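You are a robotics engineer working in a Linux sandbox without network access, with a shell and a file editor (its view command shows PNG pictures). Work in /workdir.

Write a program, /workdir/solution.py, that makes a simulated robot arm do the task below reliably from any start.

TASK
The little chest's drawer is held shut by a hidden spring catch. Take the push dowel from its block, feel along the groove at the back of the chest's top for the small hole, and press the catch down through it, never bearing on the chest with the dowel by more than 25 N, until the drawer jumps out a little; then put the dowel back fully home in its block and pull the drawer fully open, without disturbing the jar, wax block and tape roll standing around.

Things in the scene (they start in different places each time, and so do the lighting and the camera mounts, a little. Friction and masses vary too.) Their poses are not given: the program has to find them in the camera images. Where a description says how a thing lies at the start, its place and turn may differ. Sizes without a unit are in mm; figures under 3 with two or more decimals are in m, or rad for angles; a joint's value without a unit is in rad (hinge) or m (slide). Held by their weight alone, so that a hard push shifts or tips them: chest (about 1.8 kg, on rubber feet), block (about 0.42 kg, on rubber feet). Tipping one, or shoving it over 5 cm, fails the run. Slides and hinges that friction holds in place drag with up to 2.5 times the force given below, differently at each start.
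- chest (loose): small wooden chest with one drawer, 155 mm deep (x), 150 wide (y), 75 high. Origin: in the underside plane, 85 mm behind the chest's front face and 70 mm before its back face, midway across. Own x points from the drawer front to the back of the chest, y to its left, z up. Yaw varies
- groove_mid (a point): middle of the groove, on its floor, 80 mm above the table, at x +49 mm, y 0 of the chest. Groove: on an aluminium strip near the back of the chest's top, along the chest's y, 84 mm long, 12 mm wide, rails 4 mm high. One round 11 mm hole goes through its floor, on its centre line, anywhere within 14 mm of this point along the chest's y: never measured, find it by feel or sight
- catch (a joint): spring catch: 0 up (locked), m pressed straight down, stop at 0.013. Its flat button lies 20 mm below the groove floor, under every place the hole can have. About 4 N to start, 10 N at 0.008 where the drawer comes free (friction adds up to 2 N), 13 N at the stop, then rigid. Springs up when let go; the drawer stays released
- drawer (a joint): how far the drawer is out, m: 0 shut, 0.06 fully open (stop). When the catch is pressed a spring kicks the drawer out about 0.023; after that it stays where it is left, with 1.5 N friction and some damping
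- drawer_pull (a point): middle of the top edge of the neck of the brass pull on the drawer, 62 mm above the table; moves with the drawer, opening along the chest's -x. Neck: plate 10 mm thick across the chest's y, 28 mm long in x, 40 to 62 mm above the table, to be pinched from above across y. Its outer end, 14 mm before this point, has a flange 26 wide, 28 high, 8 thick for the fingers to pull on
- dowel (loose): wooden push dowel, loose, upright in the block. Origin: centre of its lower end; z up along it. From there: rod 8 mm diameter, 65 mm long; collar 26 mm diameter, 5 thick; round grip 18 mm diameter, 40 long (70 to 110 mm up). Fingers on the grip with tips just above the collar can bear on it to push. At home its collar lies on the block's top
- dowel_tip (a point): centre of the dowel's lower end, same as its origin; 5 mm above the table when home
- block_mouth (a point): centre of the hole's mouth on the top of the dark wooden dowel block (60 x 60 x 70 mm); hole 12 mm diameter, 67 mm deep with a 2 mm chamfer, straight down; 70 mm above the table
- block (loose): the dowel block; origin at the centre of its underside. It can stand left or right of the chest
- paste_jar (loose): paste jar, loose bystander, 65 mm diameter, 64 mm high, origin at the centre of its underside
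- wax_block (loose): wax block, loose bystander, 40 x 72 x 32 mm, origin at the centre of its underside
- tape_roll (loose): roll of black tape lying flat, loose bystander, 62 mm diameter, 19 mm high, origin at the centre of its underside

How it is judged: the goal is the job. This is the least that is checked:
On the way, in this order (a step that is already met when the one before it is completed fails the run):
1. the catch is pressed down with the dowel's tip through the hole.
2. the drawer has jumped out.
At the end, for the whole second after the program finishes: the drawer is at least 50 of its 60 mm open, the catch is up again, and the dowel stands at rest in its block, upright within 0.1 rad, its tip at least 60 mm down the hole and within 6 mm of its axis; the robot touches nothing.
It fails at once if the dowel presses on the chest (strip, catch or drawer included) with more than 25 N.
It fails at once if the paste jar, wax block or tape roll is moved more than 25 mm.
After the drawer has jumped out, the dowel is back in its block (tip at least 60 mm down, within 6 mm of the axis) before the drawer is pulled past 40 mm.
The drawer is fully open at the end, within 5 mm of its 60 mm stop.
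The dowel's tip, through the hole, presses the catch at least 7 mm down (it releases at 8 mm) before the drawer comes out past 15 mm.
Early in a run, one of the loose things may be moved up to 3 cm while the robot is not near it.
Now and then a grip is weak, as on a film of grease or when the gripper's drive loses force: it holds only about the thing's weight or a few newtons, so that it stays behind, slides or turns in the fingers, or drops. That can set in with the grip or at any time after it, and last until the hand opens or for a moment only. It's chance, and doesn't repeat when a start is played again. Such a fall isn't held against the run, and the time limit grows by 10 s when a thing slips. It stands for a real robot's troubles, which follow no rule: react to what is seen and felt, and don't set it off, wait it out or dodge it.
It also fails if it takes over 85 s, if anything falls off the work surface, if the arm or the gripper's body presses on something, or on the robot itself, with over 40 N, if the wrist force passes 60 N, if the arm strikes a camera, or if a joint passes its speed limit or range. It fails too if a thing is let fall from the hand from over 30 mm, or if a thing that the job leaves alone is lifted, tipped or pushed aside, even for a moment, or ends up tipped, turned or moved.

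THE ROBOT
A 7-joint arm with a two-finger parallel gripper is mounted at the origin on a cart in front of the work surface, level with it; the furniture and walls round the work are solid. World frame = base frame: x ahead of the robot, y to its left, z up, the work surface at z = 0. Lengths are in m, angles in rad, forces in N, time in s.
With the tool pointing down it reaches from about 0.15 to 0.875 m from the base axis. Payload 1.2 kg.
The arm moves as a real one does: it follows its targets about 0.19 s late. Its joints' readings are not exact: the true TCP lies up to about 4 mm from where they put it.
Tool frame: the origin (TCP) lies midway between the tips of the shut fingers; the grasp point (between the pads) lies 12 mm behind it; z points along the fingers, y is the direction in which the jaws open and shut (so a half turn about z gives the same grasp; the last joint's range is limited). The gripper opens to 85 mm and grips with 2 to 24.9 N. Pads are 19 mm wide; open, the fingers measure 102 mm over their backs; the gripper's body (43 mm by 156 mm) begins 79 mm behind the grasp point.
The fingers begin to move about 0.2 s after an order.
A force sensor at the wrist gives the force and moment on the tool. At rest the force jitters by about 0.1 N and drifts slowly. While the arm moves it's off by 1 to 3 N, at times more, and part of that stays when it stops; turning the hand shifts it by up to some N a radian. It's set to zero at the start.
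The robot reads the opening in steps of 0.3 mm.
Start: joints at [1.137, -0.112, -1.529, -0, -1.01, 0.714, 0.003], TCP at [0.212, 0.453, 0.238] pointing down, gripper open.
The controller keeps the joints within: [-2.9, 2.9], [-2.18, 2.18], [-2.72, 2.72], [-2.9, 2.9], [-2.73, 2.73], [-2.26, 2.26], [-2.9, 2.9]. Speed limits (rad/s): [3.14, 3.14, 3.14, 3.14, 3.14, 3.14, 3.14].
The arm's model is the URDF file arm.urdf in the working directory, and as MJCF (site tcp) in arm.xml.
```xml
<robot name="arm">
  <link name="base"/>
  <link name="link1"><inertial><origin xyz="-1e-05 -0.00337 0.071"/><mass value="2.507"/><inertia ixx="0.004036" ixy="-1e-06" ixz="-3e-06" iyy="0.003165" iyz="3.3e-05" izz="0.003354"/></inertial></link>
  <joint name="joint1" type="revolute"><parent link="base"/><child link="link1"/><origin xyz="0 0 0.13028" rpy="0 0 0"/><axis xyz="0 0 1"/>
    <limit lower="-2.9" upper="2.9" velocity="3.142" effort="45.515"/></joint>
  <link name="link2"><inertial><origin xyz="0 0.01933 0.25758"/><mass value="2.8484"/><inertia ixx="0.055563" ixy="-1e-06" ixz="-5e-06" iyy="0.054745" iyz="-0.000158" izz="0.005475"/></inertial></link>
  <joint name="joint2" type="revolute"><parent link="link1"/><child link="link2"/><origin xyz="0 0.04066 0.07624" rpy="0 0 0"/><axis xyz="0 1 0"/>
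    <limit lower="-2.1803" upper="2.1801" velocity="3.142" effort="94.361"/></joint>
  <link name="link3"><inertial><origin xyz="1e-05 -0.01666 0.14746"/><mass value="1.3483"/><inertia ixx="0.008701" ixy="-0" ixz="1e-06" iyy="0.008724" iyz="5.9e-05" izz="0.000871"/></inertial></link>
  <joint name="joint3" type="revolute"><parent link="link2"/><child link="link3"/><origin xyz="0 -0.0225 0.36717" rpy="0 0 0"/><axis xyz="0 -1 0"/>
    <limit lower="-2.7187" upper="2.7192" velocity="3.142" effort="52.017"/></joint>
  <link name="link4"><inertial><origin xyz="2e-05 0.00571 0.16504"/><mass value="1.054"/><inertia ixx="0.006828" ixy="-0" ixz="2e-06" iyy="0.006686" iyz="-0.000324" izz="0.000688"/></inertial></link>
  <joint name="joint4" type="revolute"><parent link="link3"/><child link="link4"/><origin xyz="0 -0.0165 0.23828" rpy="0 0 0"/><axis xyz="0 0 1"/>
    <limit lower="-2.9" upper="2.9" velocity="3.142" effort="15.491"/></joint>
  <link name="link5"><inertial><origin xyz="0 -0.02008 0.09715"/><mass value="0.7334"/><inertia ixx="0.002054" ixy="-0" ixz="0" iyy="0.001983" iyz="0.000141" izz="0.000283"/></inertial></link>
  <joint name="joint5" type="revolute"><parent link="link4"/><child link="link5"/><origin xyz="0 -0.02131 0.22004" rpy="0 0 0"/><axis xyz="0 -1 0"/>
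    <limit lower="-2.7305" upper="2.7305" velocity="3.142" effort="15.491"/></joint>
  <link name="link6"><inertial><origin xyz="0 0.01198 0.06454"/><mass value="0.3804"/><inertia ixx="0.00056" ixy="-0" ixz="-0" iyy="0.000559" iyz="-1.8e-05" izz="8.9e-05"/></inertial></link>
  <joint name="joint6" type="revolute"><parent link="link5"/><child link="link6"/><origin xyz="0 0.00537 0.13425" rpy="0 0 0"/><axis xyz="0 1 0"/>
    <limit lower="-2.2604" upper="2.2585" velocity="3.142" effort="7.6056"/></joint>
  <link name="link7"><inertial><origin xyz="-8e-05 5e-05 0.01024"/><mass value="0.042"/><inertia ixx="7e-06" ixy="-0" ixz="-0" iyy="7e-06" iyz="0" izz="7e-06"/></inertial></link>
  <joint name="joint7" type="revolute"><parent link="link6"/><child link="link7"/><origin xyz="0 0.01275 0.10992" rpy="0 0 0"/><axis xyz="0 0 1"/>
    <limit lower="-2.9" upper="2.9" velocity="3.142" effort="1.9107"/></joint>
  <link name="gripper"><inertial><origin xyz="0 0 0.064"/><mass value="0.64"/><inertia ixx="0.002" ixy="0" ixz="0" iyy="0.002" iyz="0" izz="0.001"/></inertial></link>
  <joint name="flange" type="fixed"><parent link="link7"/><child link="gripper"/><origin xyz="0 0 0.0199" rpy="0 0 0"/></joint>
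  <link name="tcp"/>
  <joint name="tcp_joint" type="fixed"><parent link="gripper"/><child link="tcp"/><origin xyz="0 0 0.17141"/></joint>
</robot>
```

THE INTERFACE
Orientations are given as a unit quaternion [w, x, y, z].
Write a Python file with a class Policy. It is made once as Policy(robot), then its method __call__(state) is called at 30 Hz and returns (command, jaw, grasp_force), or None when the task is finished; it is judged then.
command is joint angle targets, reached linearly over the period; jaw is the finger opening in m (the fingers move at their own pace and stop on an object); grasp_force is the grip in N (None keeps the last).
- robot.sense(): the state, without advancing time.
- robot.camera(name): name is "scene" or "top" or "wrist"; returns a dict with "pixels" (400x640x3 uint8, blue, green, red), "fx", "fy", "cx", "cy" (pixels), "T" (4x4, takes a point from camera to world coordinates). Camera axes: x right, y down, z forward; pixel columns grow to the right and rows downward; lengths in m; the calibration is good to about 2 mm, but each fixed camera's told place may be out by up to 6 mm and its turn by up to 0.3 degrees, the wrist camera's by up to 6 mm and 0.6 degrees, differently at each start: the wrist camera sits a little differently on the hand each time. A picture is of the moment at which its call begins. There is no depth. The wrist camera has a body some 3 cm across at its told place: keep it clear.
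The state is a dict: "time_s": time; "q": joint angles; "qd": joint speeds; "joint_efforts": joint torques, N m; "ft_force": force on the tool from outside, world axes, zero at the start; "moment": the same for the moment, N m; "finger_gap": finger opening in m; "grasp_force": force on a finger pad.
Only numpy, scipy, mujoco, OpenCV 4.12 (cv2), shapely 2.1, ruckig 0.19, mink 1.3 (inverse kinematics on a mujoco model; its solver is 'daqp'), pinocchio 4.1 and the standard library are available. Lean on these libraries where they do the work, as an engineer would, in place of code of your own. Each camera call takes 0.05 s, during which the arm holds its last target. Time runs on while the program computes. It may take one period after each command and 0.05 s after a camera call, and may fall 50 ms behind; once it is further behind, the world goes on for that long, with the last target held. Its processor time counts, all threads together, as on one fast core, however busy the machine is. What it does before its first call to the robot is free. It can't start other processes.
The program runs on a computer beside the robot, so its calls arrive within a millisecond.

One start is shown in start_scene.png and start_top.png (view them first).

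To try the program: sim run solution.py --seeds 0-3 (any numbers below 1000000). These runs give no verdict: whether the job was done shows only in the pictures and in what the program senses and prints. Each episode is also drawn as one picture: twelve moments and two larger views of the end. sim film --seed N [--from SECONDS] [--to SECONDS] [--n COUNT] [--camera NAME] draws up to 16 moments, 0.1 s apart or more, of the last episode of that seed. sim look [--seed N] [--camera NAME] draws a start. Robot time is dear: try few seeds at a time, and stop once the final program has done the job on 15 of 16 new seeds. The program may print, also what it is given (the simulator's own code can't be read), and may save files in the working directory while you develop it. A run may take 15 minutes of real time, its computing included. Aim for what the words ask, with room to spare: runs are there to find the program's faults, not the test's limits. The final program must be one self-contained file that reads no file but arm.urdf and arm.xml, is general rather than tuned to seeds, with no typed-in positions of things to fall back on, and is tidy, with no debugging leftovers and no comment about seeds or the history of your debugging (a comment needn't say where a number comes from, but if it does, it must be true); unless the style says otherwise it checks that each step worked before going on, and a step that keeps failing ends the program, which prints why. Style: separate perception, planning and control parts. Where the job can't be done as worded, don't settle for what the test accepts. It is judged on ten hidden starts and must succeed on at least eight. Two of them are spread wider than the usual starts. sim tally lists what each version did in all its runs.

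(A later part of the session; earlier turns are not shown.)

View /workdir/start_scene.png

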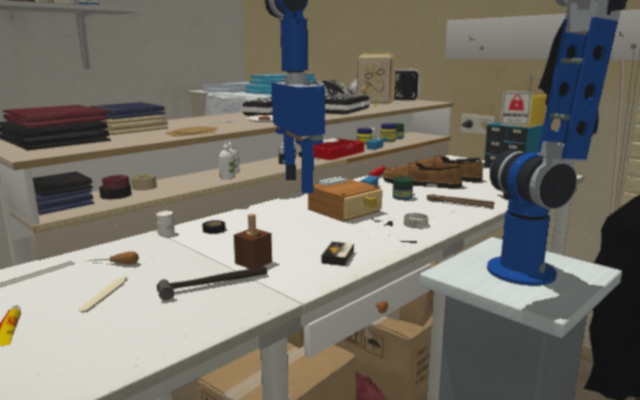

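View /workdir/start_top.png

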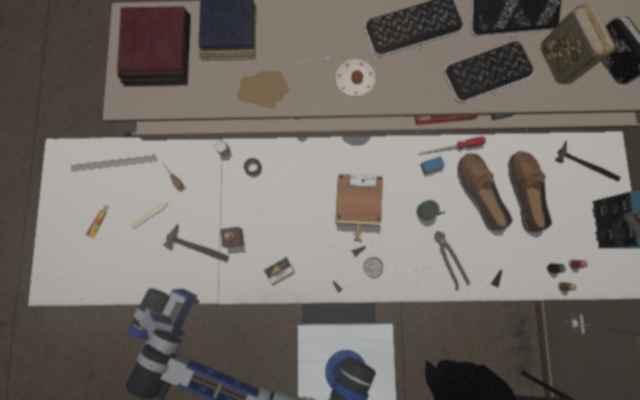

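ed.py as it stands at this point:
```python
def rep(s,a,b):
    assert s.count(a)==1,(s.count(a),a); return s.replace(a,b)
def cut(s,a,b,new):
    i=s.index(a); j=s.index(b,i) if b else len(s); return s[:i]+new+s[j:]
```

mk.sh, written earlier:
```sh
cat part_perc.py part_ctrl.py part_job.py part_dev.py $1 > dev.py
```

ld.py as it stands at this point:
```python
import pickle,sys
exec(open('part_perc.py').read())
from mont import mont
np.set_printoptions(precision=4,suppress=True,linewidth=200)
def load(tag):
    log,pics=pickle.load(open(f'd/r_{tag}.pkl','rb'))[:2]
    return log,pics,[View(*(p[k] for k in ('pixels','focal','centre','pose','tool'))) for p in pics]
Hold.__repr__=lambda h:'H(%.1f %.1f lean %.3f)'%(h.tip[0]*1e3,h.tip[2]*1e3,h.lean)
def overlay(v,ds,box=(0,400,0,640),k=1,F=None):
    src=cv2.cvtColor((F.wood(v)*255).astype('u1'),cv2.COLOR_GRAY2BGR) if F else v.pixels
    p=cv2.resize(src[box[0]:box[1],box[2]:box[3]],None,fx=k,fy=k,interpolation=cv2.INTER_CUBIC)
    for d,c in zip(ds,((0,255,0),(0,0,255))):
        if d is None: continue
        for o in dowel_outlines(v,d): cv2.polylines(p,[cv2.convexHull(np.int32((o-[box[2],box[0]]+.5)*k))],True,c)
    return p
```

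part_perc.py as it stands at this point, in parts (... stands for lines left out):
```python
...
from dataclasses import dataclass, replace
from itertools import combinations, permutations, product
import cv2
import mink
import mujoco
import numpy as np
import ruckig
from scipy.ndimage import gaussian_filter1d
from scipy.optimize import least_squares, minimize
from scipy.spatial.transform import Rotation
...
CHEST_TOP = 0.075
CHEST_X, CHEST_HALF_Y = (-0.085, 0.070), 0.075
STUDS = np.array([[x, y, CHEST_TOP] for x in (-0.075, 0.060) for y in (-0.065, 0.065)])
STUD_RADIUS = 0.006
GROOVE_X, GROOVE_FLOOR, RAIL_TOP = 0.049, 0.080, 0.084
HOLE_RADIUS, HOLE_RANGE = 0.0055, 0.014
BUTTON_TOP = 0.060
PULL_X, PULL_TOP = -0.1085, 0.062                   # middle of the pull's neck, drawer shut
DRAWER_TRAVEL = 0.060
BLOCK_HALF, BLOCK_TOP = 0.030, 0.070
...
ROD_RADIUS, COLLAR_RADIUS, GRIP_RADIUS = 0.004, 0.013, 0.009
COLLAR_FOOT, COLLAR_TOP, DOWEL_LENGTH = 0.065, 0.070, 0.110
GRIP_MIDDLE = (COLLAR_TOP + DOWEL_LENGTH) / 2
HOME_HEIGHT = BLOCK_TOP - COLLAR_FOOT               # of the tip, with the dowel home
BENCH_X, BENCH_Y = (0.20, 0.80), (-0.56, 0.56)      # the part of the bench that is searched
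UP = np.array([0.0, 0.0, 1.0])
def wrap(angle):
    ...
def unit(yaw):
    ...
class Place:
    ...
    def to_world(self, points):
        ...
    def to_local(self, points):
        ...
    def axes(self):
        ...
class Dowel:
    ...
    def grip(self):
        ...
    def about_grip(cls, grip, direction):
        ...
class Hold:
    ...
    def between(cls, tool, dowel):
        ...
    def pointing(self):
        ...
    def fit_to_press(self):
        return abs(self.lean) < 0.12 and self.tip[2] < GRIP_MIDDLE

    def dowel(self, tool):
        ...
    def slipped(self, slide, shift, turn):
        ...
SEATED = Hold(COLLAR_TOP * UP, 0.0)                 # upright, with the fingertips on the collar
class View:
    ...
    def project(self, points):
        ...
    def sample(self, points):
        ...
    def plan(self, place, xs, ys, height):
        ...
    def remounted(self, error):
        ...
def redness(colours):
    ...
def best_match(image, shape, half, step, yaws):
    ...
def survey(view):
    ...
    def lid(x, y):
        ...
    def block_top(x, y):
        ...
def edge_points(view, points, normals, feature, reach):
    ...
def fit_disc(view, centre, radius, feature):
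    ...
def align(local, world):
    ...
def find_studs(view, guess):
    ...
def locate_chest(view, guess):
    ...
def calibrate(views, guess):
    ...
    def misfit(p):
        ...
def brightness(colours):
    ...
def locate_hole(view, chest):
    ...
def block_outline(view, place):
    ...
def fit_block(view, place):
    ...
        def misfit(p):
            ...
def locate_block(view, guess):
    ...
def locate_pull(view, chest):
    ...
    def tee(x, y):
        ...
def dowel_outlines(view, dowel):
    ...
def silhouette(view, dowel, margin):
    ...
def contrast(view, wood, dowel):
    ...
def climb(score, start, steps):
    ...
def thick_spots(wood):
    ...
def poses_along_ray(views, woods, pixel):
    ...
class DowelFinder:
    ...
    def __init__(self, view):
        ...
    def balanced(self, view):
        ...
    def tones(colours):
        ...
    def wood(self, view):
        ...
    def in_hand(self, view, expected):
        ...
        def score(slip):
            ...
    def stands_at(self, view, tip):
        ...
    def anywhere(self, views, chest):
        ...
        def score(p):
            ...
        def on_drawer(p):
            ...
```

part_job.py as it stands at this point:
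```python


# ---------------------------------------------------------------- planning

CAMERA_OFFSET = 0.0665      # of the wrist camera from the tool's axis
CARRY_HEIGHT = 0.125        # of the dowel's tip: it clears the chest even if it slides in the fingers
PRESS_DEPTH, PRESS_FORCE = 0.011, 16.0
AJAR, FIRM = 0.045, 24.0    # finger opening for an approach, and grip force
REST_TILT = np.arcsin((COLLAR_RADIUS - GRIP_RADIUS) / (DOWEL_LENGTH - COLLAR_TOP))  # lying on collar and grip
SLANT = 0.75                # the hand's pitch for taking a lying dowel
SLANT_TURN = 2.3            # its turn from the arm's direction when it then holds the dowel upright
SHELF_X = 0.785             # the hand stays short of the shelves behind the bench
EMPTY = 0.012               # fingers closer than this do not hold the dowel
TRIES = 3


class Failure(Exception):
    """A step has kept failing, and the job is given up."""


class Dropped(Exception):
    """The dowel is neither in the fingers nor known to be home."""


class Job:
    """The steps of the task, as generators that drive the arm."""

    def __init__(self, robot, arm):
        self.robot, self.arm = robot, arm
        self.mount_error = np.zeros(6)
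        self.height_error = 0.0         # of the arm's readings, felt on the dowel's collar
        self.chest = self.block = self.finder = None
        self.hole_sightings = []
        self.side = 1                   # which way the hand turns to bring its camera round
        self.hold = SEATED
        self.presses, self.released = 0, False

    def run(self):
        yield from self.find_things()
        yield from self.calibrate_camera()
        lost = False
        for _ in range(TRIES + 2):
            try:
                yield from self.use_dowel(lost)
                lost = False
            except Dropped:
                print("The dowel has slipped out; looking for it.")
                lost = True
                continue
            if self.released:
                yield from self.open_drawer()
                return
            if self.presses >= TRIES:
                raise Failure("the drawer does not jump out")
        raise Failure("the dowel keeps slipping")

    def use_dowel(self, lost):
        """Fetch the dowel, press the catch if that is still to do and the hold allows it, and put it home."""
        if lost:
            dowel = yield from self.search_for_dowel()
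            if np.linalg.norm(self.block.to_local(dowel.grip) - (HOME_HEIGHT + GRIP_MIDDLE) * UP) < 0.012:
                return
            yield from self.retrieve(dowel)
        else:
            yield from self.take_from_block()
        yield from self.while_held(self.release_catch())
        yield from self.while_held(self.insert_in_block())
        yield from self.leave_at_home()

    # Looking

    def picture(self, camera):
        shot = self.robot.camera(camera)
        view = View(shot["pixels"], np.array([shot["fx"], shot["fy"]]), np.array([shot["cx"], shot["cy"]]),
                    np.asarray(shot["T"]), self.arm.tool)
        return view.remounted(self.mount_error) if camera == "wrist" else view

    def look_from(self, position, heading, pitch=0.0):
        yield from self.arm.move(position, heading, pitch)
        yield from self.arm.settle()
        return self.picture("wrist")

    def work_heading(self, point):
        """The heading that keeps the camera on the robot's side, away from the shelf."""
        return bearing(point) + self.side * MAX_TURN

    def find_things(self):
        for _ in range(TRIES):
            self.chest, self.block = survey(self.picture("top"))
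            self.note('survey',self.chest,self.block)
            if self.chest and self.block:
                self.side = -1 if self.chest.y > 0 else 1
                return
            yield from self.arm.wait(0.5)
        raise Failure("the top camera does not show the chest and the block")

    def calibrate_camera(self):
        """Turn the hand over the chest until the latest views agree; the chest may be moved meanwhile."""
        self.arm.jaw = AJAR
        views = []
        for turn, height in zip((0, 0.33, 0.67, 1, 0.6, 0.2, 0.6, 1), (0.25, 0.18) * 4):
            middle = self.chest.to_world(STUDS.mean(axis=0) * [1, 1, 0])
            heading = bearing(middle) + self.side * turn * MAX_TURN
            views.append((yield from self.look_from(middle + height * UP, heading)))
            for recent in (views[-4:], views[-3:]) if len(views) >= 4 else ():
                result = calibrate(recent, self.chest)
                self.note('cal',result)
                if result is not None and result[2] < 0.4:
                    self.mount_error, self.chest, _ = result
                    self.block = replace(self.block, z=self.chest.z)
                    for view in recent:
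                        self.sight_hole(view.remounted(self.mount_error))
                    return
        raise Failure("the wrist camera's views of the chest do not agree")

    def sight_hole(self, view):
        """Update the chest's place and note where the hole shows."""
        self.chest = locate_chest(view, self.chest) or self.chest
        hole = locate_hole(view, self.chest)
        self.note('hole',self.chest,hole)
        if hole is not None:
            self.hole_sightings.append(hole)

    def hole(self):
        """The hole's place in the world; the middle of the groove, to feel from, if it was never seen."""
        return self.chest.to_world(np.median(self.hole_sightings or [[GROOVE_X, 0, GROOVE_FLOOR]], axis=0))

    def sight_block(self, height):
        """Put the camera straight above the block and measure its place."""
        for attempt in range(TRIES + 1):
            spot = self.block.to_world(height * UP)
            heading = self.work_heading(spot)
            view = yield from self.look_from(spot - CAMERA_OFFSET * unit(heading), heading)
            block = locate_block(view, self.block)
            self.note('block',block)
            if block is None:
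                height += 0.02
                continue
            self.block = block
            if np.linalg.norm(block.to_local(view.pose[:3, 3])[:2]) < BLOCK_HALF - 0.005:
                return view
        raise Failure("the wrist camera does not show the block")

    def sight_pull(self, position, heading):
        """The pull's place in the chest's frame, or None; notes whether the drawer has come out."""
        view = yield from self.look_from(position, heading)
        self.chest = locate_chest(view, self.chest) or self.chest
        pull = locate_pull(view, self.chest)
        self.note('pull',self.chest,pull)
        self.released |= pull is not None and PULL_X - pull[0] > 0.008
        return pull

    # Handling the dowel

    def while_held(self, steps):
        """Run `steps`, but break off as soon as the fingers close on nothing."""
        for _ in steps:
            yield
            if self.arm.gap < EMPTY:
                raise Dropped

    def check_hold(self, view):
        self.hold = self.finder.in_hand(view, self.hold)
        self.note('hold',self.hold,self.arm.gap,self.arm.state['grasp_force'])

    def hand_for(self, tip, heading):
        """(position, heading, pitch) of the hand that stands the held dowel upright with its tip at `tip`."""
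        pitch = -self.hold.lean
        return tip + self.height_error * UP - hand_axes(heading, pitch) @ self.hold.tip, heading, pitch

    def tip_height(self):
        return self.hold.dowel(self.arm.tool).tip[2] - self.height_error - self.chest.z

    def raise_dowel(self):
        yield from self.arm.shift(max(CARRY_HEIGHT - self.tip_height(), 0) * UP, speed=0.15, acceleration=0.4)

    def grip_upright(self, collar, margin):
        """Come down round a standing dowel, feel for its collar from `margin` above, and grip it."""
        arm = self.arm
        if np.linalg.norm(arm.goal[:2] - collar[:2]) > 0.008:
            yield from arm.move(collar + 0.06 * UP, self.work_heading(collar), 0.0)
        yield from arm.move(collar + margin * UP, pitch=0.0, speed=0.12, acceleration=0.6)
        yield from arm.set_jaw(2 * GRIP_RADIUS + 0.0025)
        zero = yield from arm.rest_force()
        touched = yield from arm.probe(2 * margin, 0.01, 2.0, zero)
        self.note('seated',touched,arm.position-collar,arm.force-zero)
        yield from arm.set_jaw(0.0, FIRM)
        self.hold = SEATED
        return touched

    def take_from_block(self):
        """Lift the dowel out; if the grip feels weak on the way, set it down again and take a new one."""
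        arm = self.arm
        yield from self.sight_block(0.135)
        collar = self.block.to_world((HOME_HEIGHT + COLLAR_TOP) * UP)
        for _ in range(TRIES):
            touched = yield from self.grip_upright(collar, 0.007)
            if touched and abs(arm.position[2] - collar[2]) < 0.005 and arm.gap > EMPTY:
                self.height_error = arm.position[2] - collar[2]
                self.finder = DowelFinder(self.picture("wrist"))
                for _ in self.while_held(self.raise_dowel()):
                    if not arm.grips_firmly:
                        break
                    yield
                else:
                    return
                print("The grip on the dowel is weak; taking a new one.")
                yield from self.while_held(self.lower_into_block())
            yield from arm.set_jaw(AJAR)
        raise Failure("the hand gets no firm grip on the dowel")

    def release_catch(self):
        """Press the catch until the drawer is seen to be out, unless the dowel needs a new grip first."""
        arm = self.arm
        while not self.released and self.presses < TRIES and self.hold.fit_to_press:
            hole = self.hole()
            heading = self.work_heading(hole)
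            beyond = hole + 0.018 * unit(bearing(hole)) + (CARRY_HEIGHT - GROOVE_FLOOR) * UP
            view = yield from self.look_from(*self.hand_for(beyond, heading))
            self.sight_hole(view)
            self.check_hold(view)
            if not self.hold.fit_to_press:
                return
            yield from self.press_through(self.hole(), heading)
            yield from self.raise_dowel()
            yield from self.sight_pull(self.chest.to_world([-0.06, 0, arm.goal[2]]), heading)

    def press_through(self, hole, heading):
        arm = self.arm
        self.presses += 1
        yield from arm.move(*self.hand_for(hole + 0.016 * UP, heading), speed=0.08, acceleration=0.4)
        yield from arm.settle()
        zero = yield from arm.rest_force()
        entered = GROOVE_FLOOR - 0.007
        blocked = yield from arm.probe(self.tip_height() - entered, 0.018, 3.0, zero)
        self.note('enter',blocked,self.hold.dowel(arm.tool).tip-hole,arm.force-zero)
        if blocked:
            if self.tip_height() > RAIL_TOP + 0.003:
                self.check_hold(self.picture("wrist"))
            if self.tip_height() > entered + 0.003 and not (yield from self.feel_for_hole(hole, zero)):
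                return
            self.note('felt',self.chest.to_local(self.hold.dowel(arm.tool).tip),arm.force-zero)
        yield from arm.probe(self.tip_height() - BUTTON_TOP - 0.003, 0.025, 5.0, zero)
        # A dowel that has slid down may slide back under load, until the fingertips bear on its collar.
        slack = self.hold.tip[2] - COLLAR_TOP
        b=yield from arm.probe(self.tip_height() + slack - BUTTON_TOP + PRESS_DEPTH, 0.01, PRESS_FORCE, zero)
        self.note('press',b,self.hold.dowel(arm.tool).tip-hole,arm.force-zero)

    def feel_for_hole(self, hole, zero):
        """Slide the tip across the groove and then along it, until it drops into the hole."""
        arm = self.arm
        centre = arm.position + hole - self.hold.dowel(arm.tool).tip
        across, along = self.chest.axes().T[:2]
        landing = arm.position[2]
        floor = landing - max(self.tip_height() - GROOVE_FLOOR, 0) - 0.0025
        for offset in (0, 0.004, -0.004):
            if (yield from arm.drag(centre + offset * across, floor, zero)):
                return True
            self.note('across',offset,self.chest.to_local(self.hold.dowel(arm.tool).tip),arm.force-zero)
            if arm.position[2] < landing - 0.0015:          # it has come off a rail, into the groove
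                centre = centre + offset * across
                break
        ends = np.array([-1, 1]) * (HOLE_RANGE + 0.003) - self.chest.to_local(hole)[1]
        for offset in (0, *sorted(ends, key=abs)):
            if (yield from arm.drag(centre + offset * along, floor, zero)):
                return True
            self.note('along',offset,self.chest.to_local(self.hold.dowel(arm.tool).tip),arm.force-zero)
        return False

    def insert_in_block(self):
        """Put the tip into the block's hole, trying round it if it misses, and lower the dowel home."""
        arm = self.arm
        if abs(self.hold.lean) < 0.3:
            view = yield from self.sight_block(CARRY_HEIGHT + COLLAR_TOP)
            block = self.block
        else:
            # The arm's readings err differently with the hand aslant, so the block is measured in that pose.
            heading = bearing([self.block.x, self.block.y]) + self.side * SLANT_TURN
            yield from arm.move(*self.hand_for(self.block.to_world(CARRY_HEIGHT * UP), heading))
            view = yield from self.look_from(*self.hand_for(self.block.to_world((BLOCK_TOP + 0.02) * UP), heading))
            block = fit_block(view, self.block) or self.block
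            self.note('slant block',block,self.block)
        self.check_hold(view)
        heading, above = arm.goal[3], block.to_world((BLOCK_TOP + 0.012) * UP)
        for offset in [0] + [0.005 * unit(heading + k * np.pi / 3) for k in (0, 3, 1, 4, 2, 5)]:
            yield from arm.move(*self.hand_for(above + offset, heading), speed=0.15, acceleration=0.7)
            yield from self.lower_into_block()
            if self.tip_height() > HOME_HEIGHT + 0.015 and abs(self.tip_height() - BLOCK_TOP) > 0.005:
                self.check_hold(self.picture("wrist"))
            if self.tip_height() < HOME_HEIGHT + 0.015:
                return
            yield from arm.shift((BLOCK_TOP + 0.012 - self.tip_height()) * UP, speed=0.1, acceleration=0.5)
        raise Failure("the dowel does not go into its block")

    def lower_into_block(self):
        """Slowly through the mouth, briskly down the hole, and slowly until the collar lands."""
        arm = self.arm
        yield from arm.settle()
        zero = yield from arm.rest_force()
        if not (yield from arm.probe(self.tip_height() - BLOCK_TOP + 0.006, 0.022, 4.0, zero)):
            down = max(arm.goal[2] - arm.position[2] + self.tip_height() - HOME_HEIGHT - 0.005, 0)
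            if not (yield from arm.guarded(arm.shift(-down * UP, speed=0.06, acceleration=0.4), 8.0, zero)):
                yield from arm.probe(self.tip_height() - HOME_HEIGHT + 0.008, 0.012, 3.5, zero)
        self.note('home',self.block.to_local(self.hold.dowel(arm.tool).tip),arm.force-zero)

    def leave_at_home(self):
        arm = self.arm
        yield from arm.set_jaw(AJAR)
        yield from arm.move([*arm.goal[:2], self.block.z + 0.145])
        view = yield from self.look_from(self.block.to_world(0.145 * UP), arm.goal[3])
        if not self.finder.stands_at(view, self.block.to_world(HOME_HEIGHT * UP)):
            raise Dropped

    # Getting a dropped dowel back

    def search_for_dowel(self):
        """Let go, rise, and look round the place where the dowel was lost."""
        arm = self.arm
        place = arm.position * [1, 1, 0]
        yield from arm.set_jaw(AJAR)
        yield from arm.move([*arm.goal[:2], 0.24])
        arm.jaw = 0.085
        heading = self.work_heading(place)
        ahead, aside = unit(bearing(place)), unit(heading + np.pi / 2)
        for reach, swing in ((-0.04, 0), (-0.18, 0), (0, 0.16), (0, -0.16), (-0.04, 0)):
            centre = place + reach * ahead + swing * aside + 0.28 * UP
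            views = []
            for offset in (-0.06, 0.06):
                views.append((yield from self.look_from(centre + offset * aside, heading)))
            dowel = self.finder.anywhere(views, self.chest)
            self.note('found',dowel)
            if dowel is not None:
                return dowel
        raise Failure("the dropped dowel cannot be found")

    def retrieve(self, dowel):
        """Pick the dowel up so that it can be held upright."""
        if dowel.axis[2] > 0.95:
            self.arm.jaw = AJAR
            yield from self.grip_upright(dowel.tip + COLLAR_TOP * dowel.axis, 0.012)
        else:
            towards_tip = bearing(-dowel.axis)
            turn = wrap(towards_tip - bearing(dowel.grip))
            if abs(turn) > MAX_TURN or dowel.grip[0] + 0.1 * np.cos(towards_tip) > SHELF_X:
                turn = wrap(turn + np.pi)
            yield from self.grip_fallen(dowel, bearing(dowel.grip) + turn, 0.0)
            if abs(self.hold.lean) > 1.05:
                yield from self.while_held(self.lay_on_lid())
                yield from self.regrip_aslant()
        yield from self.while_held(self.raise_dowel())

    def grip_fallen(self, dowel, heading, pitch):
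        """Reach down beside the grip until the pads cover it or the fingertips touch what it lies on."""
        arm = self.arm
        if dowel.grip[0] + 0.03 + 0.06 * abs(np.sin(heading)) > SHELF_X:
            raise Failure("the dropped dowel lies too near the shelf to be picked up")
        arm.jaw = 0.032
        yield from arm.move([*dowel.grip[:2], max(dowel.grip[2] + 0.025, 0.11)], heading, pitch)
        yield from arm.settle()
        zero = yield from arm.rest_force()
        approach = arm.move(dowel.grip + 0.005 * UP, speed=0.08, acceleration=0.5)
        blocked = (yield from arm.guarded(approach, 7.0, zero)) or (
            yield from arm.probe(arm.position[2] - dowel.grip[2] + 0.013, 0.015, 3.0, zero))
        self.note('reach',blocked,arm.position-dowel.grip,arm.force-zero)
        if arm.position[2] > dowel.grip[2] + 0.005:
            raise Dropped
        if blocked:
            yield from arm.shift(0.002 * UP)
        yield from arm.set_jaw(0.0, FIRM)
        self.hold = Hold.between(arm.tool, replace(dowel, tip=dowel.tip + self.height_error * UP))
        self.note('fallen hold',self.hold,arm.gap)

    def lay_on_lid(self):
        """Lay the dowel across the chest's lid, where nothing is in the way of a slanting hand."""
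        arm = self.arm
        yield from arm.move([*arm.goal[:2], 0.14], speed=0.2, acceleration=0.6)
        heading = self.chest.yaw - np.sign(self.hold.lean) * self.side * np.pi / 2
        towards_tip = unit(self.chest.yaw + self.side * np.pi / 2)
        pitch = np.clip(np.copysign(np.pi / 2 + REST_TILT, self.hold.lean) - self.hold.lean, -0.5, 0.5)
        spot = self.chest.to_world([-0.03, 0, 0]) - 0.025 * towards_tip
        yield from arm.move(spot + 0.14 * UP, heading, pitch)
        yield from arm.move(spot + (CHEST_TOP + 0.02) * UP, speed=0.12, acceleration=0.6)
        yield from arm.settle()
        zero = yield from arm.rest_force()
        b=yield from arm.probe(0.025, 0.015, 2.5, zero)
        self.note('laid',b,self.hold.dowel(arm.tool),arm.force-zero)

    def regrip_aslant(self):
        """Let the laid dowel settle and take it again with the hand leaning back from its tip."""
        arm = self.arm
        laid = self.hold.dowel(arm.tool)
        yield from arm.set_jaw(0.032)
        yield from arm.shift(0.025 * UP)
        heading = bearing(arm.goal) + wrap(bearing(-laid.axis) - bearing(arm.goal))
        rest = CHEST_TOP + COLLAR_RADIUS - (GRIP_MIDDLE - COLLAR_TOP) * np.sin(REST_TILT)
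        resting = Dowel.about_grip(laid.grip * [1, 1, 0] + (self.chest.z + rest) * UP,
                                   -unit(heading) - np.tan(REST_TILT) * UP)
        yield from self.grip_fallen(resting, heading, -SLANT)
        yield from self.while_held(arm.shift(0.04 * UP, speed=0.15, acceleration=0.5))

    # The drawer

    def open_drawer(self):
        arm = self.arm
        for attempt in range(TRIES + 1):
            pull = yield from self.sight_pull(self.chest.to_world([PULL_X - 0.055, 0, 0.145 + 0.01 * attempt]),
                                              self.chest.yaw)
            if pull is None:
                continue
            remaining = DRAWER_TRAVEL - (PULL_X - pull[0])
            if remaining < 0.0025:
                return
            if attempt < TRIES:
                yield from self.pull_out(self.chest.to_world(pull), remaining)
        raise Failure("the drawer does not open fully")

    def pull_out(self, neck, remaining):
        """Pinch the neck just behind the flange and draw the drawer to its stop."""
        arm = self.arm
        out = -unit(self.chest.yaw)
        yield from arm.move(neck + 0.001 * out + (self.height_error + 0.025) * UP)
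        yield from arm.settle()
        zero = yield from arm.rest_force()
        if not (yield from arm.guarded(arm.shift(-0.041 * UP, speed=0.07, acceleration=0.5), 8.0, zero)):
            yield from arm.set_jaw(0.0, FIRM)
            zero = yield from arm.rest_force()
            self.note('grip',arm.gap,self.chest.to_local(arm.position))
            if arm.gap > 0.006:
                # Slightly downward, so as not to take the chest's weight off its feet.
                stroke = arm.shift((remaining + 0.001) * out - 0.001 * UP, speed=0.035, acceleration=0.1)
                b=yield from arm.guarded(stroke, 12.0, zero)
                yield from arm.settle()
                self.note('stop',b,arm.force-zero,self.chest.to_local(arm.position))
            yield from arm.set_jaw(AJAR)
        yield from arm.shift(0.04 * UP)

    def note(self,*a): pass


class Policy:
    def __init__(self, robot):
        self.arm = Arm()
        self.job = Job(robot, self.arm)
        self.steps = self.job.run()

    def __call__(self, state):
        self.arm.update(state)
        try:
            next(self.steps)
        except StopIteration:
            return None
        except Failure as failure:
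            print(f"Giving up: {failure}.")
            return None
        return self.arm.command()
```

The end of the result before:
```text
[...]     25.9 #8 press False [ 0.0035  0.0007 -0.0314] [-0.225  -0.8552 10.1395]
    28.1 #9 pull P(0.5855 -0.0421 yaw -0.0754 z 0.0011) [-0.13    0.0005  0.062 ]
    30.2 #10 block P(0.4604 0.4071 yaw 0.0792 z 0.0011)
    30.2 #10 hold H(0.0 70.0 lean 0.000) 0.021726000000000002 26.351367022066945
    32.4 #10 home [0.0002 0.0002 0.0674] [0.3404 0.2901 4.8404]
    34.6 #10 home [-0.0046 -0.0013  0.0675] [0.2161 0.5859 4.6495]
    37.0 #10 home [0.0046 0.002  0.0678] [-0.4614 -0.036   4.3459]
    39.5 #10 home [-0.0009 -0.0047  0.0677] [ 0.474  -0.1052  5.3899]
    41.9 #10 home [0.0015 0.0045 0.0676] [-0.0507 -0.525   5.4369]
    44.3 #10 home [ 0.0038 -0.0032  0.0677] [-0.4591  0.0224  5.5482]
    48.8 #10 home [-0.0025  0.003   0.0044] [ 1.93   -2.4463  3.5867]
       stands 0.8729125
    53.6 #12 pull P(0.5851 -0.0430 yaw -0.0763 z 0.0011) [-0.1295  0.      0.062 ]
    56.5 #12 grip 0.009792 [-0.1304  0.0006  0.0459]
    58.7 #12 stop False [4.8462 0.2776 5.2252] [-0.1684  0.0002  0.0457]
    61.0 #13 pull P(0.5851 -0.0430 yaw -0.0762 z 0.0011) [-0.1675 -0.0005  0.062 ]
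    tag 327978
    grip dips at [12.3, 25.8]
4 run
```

```bash
cd /workdir; python3 - <<'E'
from ed import *
s=open('part_perc.py').read()
s=rep(s,"self.tip[2] < GRIP_MIDDLE","self.tip[2] < COLLAR_TOP + 0.012")
open('part_perc.py','w').write(s)
s=open('part_job.py').read()
s=rep(s,"            yield from self.press_through(self.hole(), heading)\n","""            self.presses += 1
            yield from self.press_through(self.hole(), heading)
""")
s=cut(s,"    def press_through(","    def insert_in_block(",'''    def press_through(self, hole, heading):
        """Enter the hole where it was seen, or else feel for it, and press the catch down."""
        arm = self.arm
        across, along = self.chest.axes().T[:2]
        level = self.hand_for(hole, heading)[0]
        # Depths are reckoned as if the fingertips were on the collar: a slipped dowel may slide back that far.
        seated = level[2] + COLLAR_TOP - self.hold.tip[2]
        entered, button = seated - 0.004, seated - GROOVE_FLOOR + BUTTON_TOP

        def tap(offset, height):
            yield from arm.move(*self.hand_for(hole + offset * across + height * UP, heading), speed=0.08,
                                acceleration=0.4)
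            yield from arm.settle()
            reading = yield from arm.rest_force()
            yield from arm.probe(arm.position[2] - entered + 0.003, 0.018, 3.0, reading)
            self.note('tap',offset,self.chest.to_local(self.hold.dowel(arm.tool).tip),arm.force-reading)
            return reading

        landings = {}
        for offset in (0, 0.0022, -0.0022):
            zero = yield from tap(offset, 0.008 if landings else 0.016)
            if arm.position[2] < entered:
                break
            landings[offset] = arm.position[2]
            yield from arm.move([*arm.goal[:2], level[2] + 0.008], speed=0.08, acceleration=0.4)
        else:
            offset = np.mean([where for where, height in landings.items() if height < min(landings.values()) + 0.0015])
            zero = yield from tap(offset, 0.008)
            ends = np.array([-1, 1]) * (HOLE_RANGE + 0.003) - self.chest.to_local(hole)[1]
            for end in sorted(ends, key=abs):
                if (yield from arm.drag(level + offset * across + end * along, entered, zero)):
                    break
            else:
                self.note('not felt')
                return
            self.note('felt',self.chest.to_local(self.hold.dowel(arm.tool).tip),arm.force-zero)
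        yield from arm.probe(self.tip_height() - BUTTON_TOP - 0.003, 0.025, 5.0, zero)
        b=yield from arm.probe(arm.position[2] - button + PRESS_DEPTH, 0.01, PRESS_FORCE, zero)
        self.note('press',b,self.hold.dowel(arm.tool).tip-hole,arm.force-zero)

''')
open('part_job.py','w').write(s)
E
cat >> hooks.py <<'E'
_sh=Job.sight_hole
def sh(s,v):
    _sh(s,v)
    if SC.get(tag(),{}).get('blind'): s.hole_sightings.clear()
Job.sight_hole=sh
E
sed "s/SCEN/{307055:dict(blind=1),310818:dict(hole=[.003,-.004,0]),304764:dict(drop=16.2),327978:dict(hole=[-.002,0,0],drop=12.9)}/" hooks.py > h.py; sh mk.sh h.py;  sim run dev.py --seeds 14-17 | grep -v -e drawn -e printed -e ' hole P' -e survey -e ' cal ' -e '  slip' -e ' block P'
```

```text
seed 14: ran (49.93 s, 0.07 s of it while the program computed)
  peaks (forces smoothed over 0.04 s; joint_speed as a share of its limit): {'wrist_N': 12.22, 'joint_speed': 0.78}
    11.6 #5 seated True [0.     0.0001 0.    ] [0.1351 0.0891 2.1472]
    15.1 #7 hold H(0.0 70.0 lean 0.000) 0.017442 31.656634407117963
    17.6 #7 tap 0 [0.049  0.     0.0801] [ 0.0208 -0.0885  3.3025]
    19.1 #7 tap 0.0022 [ 0.0523 -0.0001  0.0839] [-0.1321 -0.1292  3.3833]
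    21.0 #7 tap -0.0022 [0.0469 0.0002 0.0802] [ 0.3207 -0.1015  3.697 ]
    22.9 #7 tap -0.0011 [ 0.0483 -0.0001  0.0801] [0.0396 0.042  4.5703]
    26.0 #7 felt [ 0.0489 -0.0123  0.076 ] [-0.0296  0.2833 -0.3207]
    28.6 #7 press False [ 0.0033 -0.012  -0.031 ] [-1.0166 -0.2632 11.4089]
    30.9 #8 pull P(0.5893 0.0449 yaw 0.1734 z 0.0005) [-0.131  -0.0005  0.062 ]
    32.8 #9 hold H(0.0 70.0 lean 0.000) 0.017442 31.474872110411525
    37.1 #9 home [0.0001 0.0001 0.0052] [0.3116 0.0851 3.9255]
       stands 0.85509956
    41.3 #11 pull P(0.5889 0.0444 yaw 0.1756 z 0.0005) [-0.131  0.     0.062]
    44.2 #11 grip 0.009792 [-0.1319  0.0005  0.0463]
    46.3 #11 stop False [2.3898 0.4489 5.6924] [-0.1692  0.0003  0.0461]
    48.6 #12 pull P(0.5890 0.0443 yaw 0.1748 z 0.0005) [-0.168  0.     0.062]
    tag 307055
    grip dips at []
seed 15: ran (47.53 s, 0.08 s of it while the program computed)
  peaks (forces smoothed over 0.04 s; joint_speed as a share of its limit): {'wrist_N': 12.89, 'joint_speed': 0.57}
    11.6 #5 seated True [ 0.     -0.     -0.0002] [ 0.1322 -0.2666  2.7424]
    14.9 #7 hold H(0.0 70.0 lean 0.000) 0.017442 32.696911265084054
    17.2 #7 tap 0 [0.0518 0.004  0.0832] [-0.2052 -0.0942  3.4644]
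    18.7 #7 tap 0.0022 [0.055  0.0042 0.0837] [ 0.4824 -0.0847  4.619 ]
    20.7 #7 tap -0.0022 [0.0495 0.004  0.0796] [ 0.0612 -0.2942  3.3584]
    22.2 #7 tap -0.0022 [0.05   0.0041 0.0795] [-0.3858 -0.2139  5.1112]
    23.6 #7 felt [0.0496 0.008  0.0756] [ 0.0697 -0.1491  0.008 ]
    26.1 #7 press False [-0.0001  0.0043 -0.0312] [-1.0942  0.3284 10.9443]
    28.5 #8 pull P(0.6039 -0.0003 yaw -0.2320 z 0.0009) [-0.1295  0.0005  0.062 ]
    30.1 #9 hold H(0.0 70.0 lean 0.000) 0.017442 31.70008731118287
    34.2 #9 home [0.     0.0001 0.0049] [-0.5323 -0.4063  4.5143]
       stands 0.85175824
    38.9 #11 pull P(0.6035 -0.0006 yaw -0.2331 z 0.0009) [-0.1295  0.      0.062 ]
    41.9 #11 grip 0.009792 [-0.1304  0.0002  0.0459]
    44.0 #11 stop False [ 4.4539 -0.4396  5.1574] [-0.1688  0.0001  0.0458]
    46.2 #12 pull P(0.6036 -0.0006 yaw -0.2331 z 0.0009) [-0.1675  0.      0.062 ]
    tag 310818
    grip dips at []
seed 16: ran (50.38 s, 0.06 s of it while the program computed)
  peaks (forces smoothed over 0.04 s; joint_speed as a share of its limit): {'wrist_N': 13.27, 'joint_speed': 0.75}
    11.4 #5 seated True [-0.     -0.     -0.0002] [0.4026 0.417  2.7297]
    The grip on the dowel is weak; taking a new one.
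    13.2 #6 home [ 0.0018 -0.0045  0.0048] [-0.3676  0.0397  3.7662]
    15.9 #6 seated True [ 0.0003 -0.0001 -0.    ] [ 0.163  -0.1951  2.1565]
    The grip on the dowel is weak; taking a new one.
    17.6 #7 home [-0.0004 -0.0001  0.0048] [-2.038   0.9627  4.0311]
    20.4 #7 seated True [ 0.0002 -0.0001 -0.    ] [ 0.2608 -0.3987  2.312 ]
    23.9 #9 hold H(0.0 70.0 lean 0.000) 0.017442 29.983610501512885
    26.8 #9 tap 0 [ 0.0489 -0.0031  0.0728] [0.6544 0.3715 0.2647]
    29.6 #9 press False [ 0.0016 -0.0002 -0.0311] [-1.5377  0.149  10.9523]
    32.0 #10 pull P(0.6592 -0.0629 yaw -0.0824 z 0.0009) [-0.13    0.0005  0.062 ]
    33.5 #11 hold H(0.0 70.0 lean 0.000) 0.017442 29.98444483615458
    37.6 #11 home [-0.    -0.     0.005] [ 0.0411 -0.3542  4.5258]
       stands 0.8967702
    41.6 #13 pull P(0.6583 -0.0635 yaw -0.0829 z 0.0009) [-0.13   0.     0.062]
    44.5 #13 grip 0.009792 [-0.1309  0.0006  0.0461]
    46.7 #13 stop False [3.842  0.9834 5.0336] [-0.1687  0.0003  0.046 ]
    49.0 #14 pull P(0.6584 -0.0635 yaw -0.0828 z 0.0009) [-0.168  0.     0.062]
    tag 304764
    grip dips at [11.9, 16.4]
seed 17: ran (53.88 s, 0.46 s of it while the program computed)
  peaks (forces smoothed over 0.04 s; joint_speed as a share of its limit): {'wrist_N': 12.48, 'joint_speed': 0.57}
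    11.8 #5 seated True [ 0.     -0.     -0.0004] [ 0.0731 -0.1435  2.0862]
    The grip on the dowel is weak; taking a new one.
    The dowel has slipped out; looking for it.
       dowel [0.5691 0.4854 0.5259 0.5111 0.5454 0.5413 0.5125 0.8539] 0.853866457939148
    17.2 #8 found Dowel(tip=array([0.462 , 0.4059, 0.0045]), axis=array([-0.0058,  0.0043,  1.    ]))
    22.5 #9 seated True [ 0.     -0.     -0.0004] [-0.3337 -0.0955  2.2238]
    26.3 #11 hold H(0.0 70.0 lean 0.000) 0.017442 30.592412911355495
    29.2 #11 tap 0 [0.0471 0.009  0.0725] [0.3662 0.2013 0.0878]
    32.0 #11 press False [ 0.0015 -0.0001 -0.0316] [-1.009  -0.1676 11.2525]
    34.1 #12 pull P(0.5856 -0.0421 yaw -0.0753 z 0.0011) [-0.13    0.0005  0.062 ]
    36.2 #13 hold H(0.0 70.0 lean 0.000) 0.017442 30.32782092690468
    40.4 #13 home [0.     0.0001 0.0047] [-0.4439 -0.6235  4.3526]
       stands 0.8870383
    45.1 #15 pull P(0.5851 -0.0430 yaw -0.0766 z 0.0011) [-0.1295  0.      0.062 ]
    48.0 #15 grip 0.009792 [-0.1304  0.0006  0.0458]
    50.2 #15 stop False [5.3653 0.6624 5.0503] [-0.1684  0.0002  0.0456]
    52.5 #16 pull P(0.5851 -0.0430 yaw -0.0762 z 0.0011) [-0.1675  0.      0.062 ]
    tag 327978
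    grip dips at [13.2]
4 run
```

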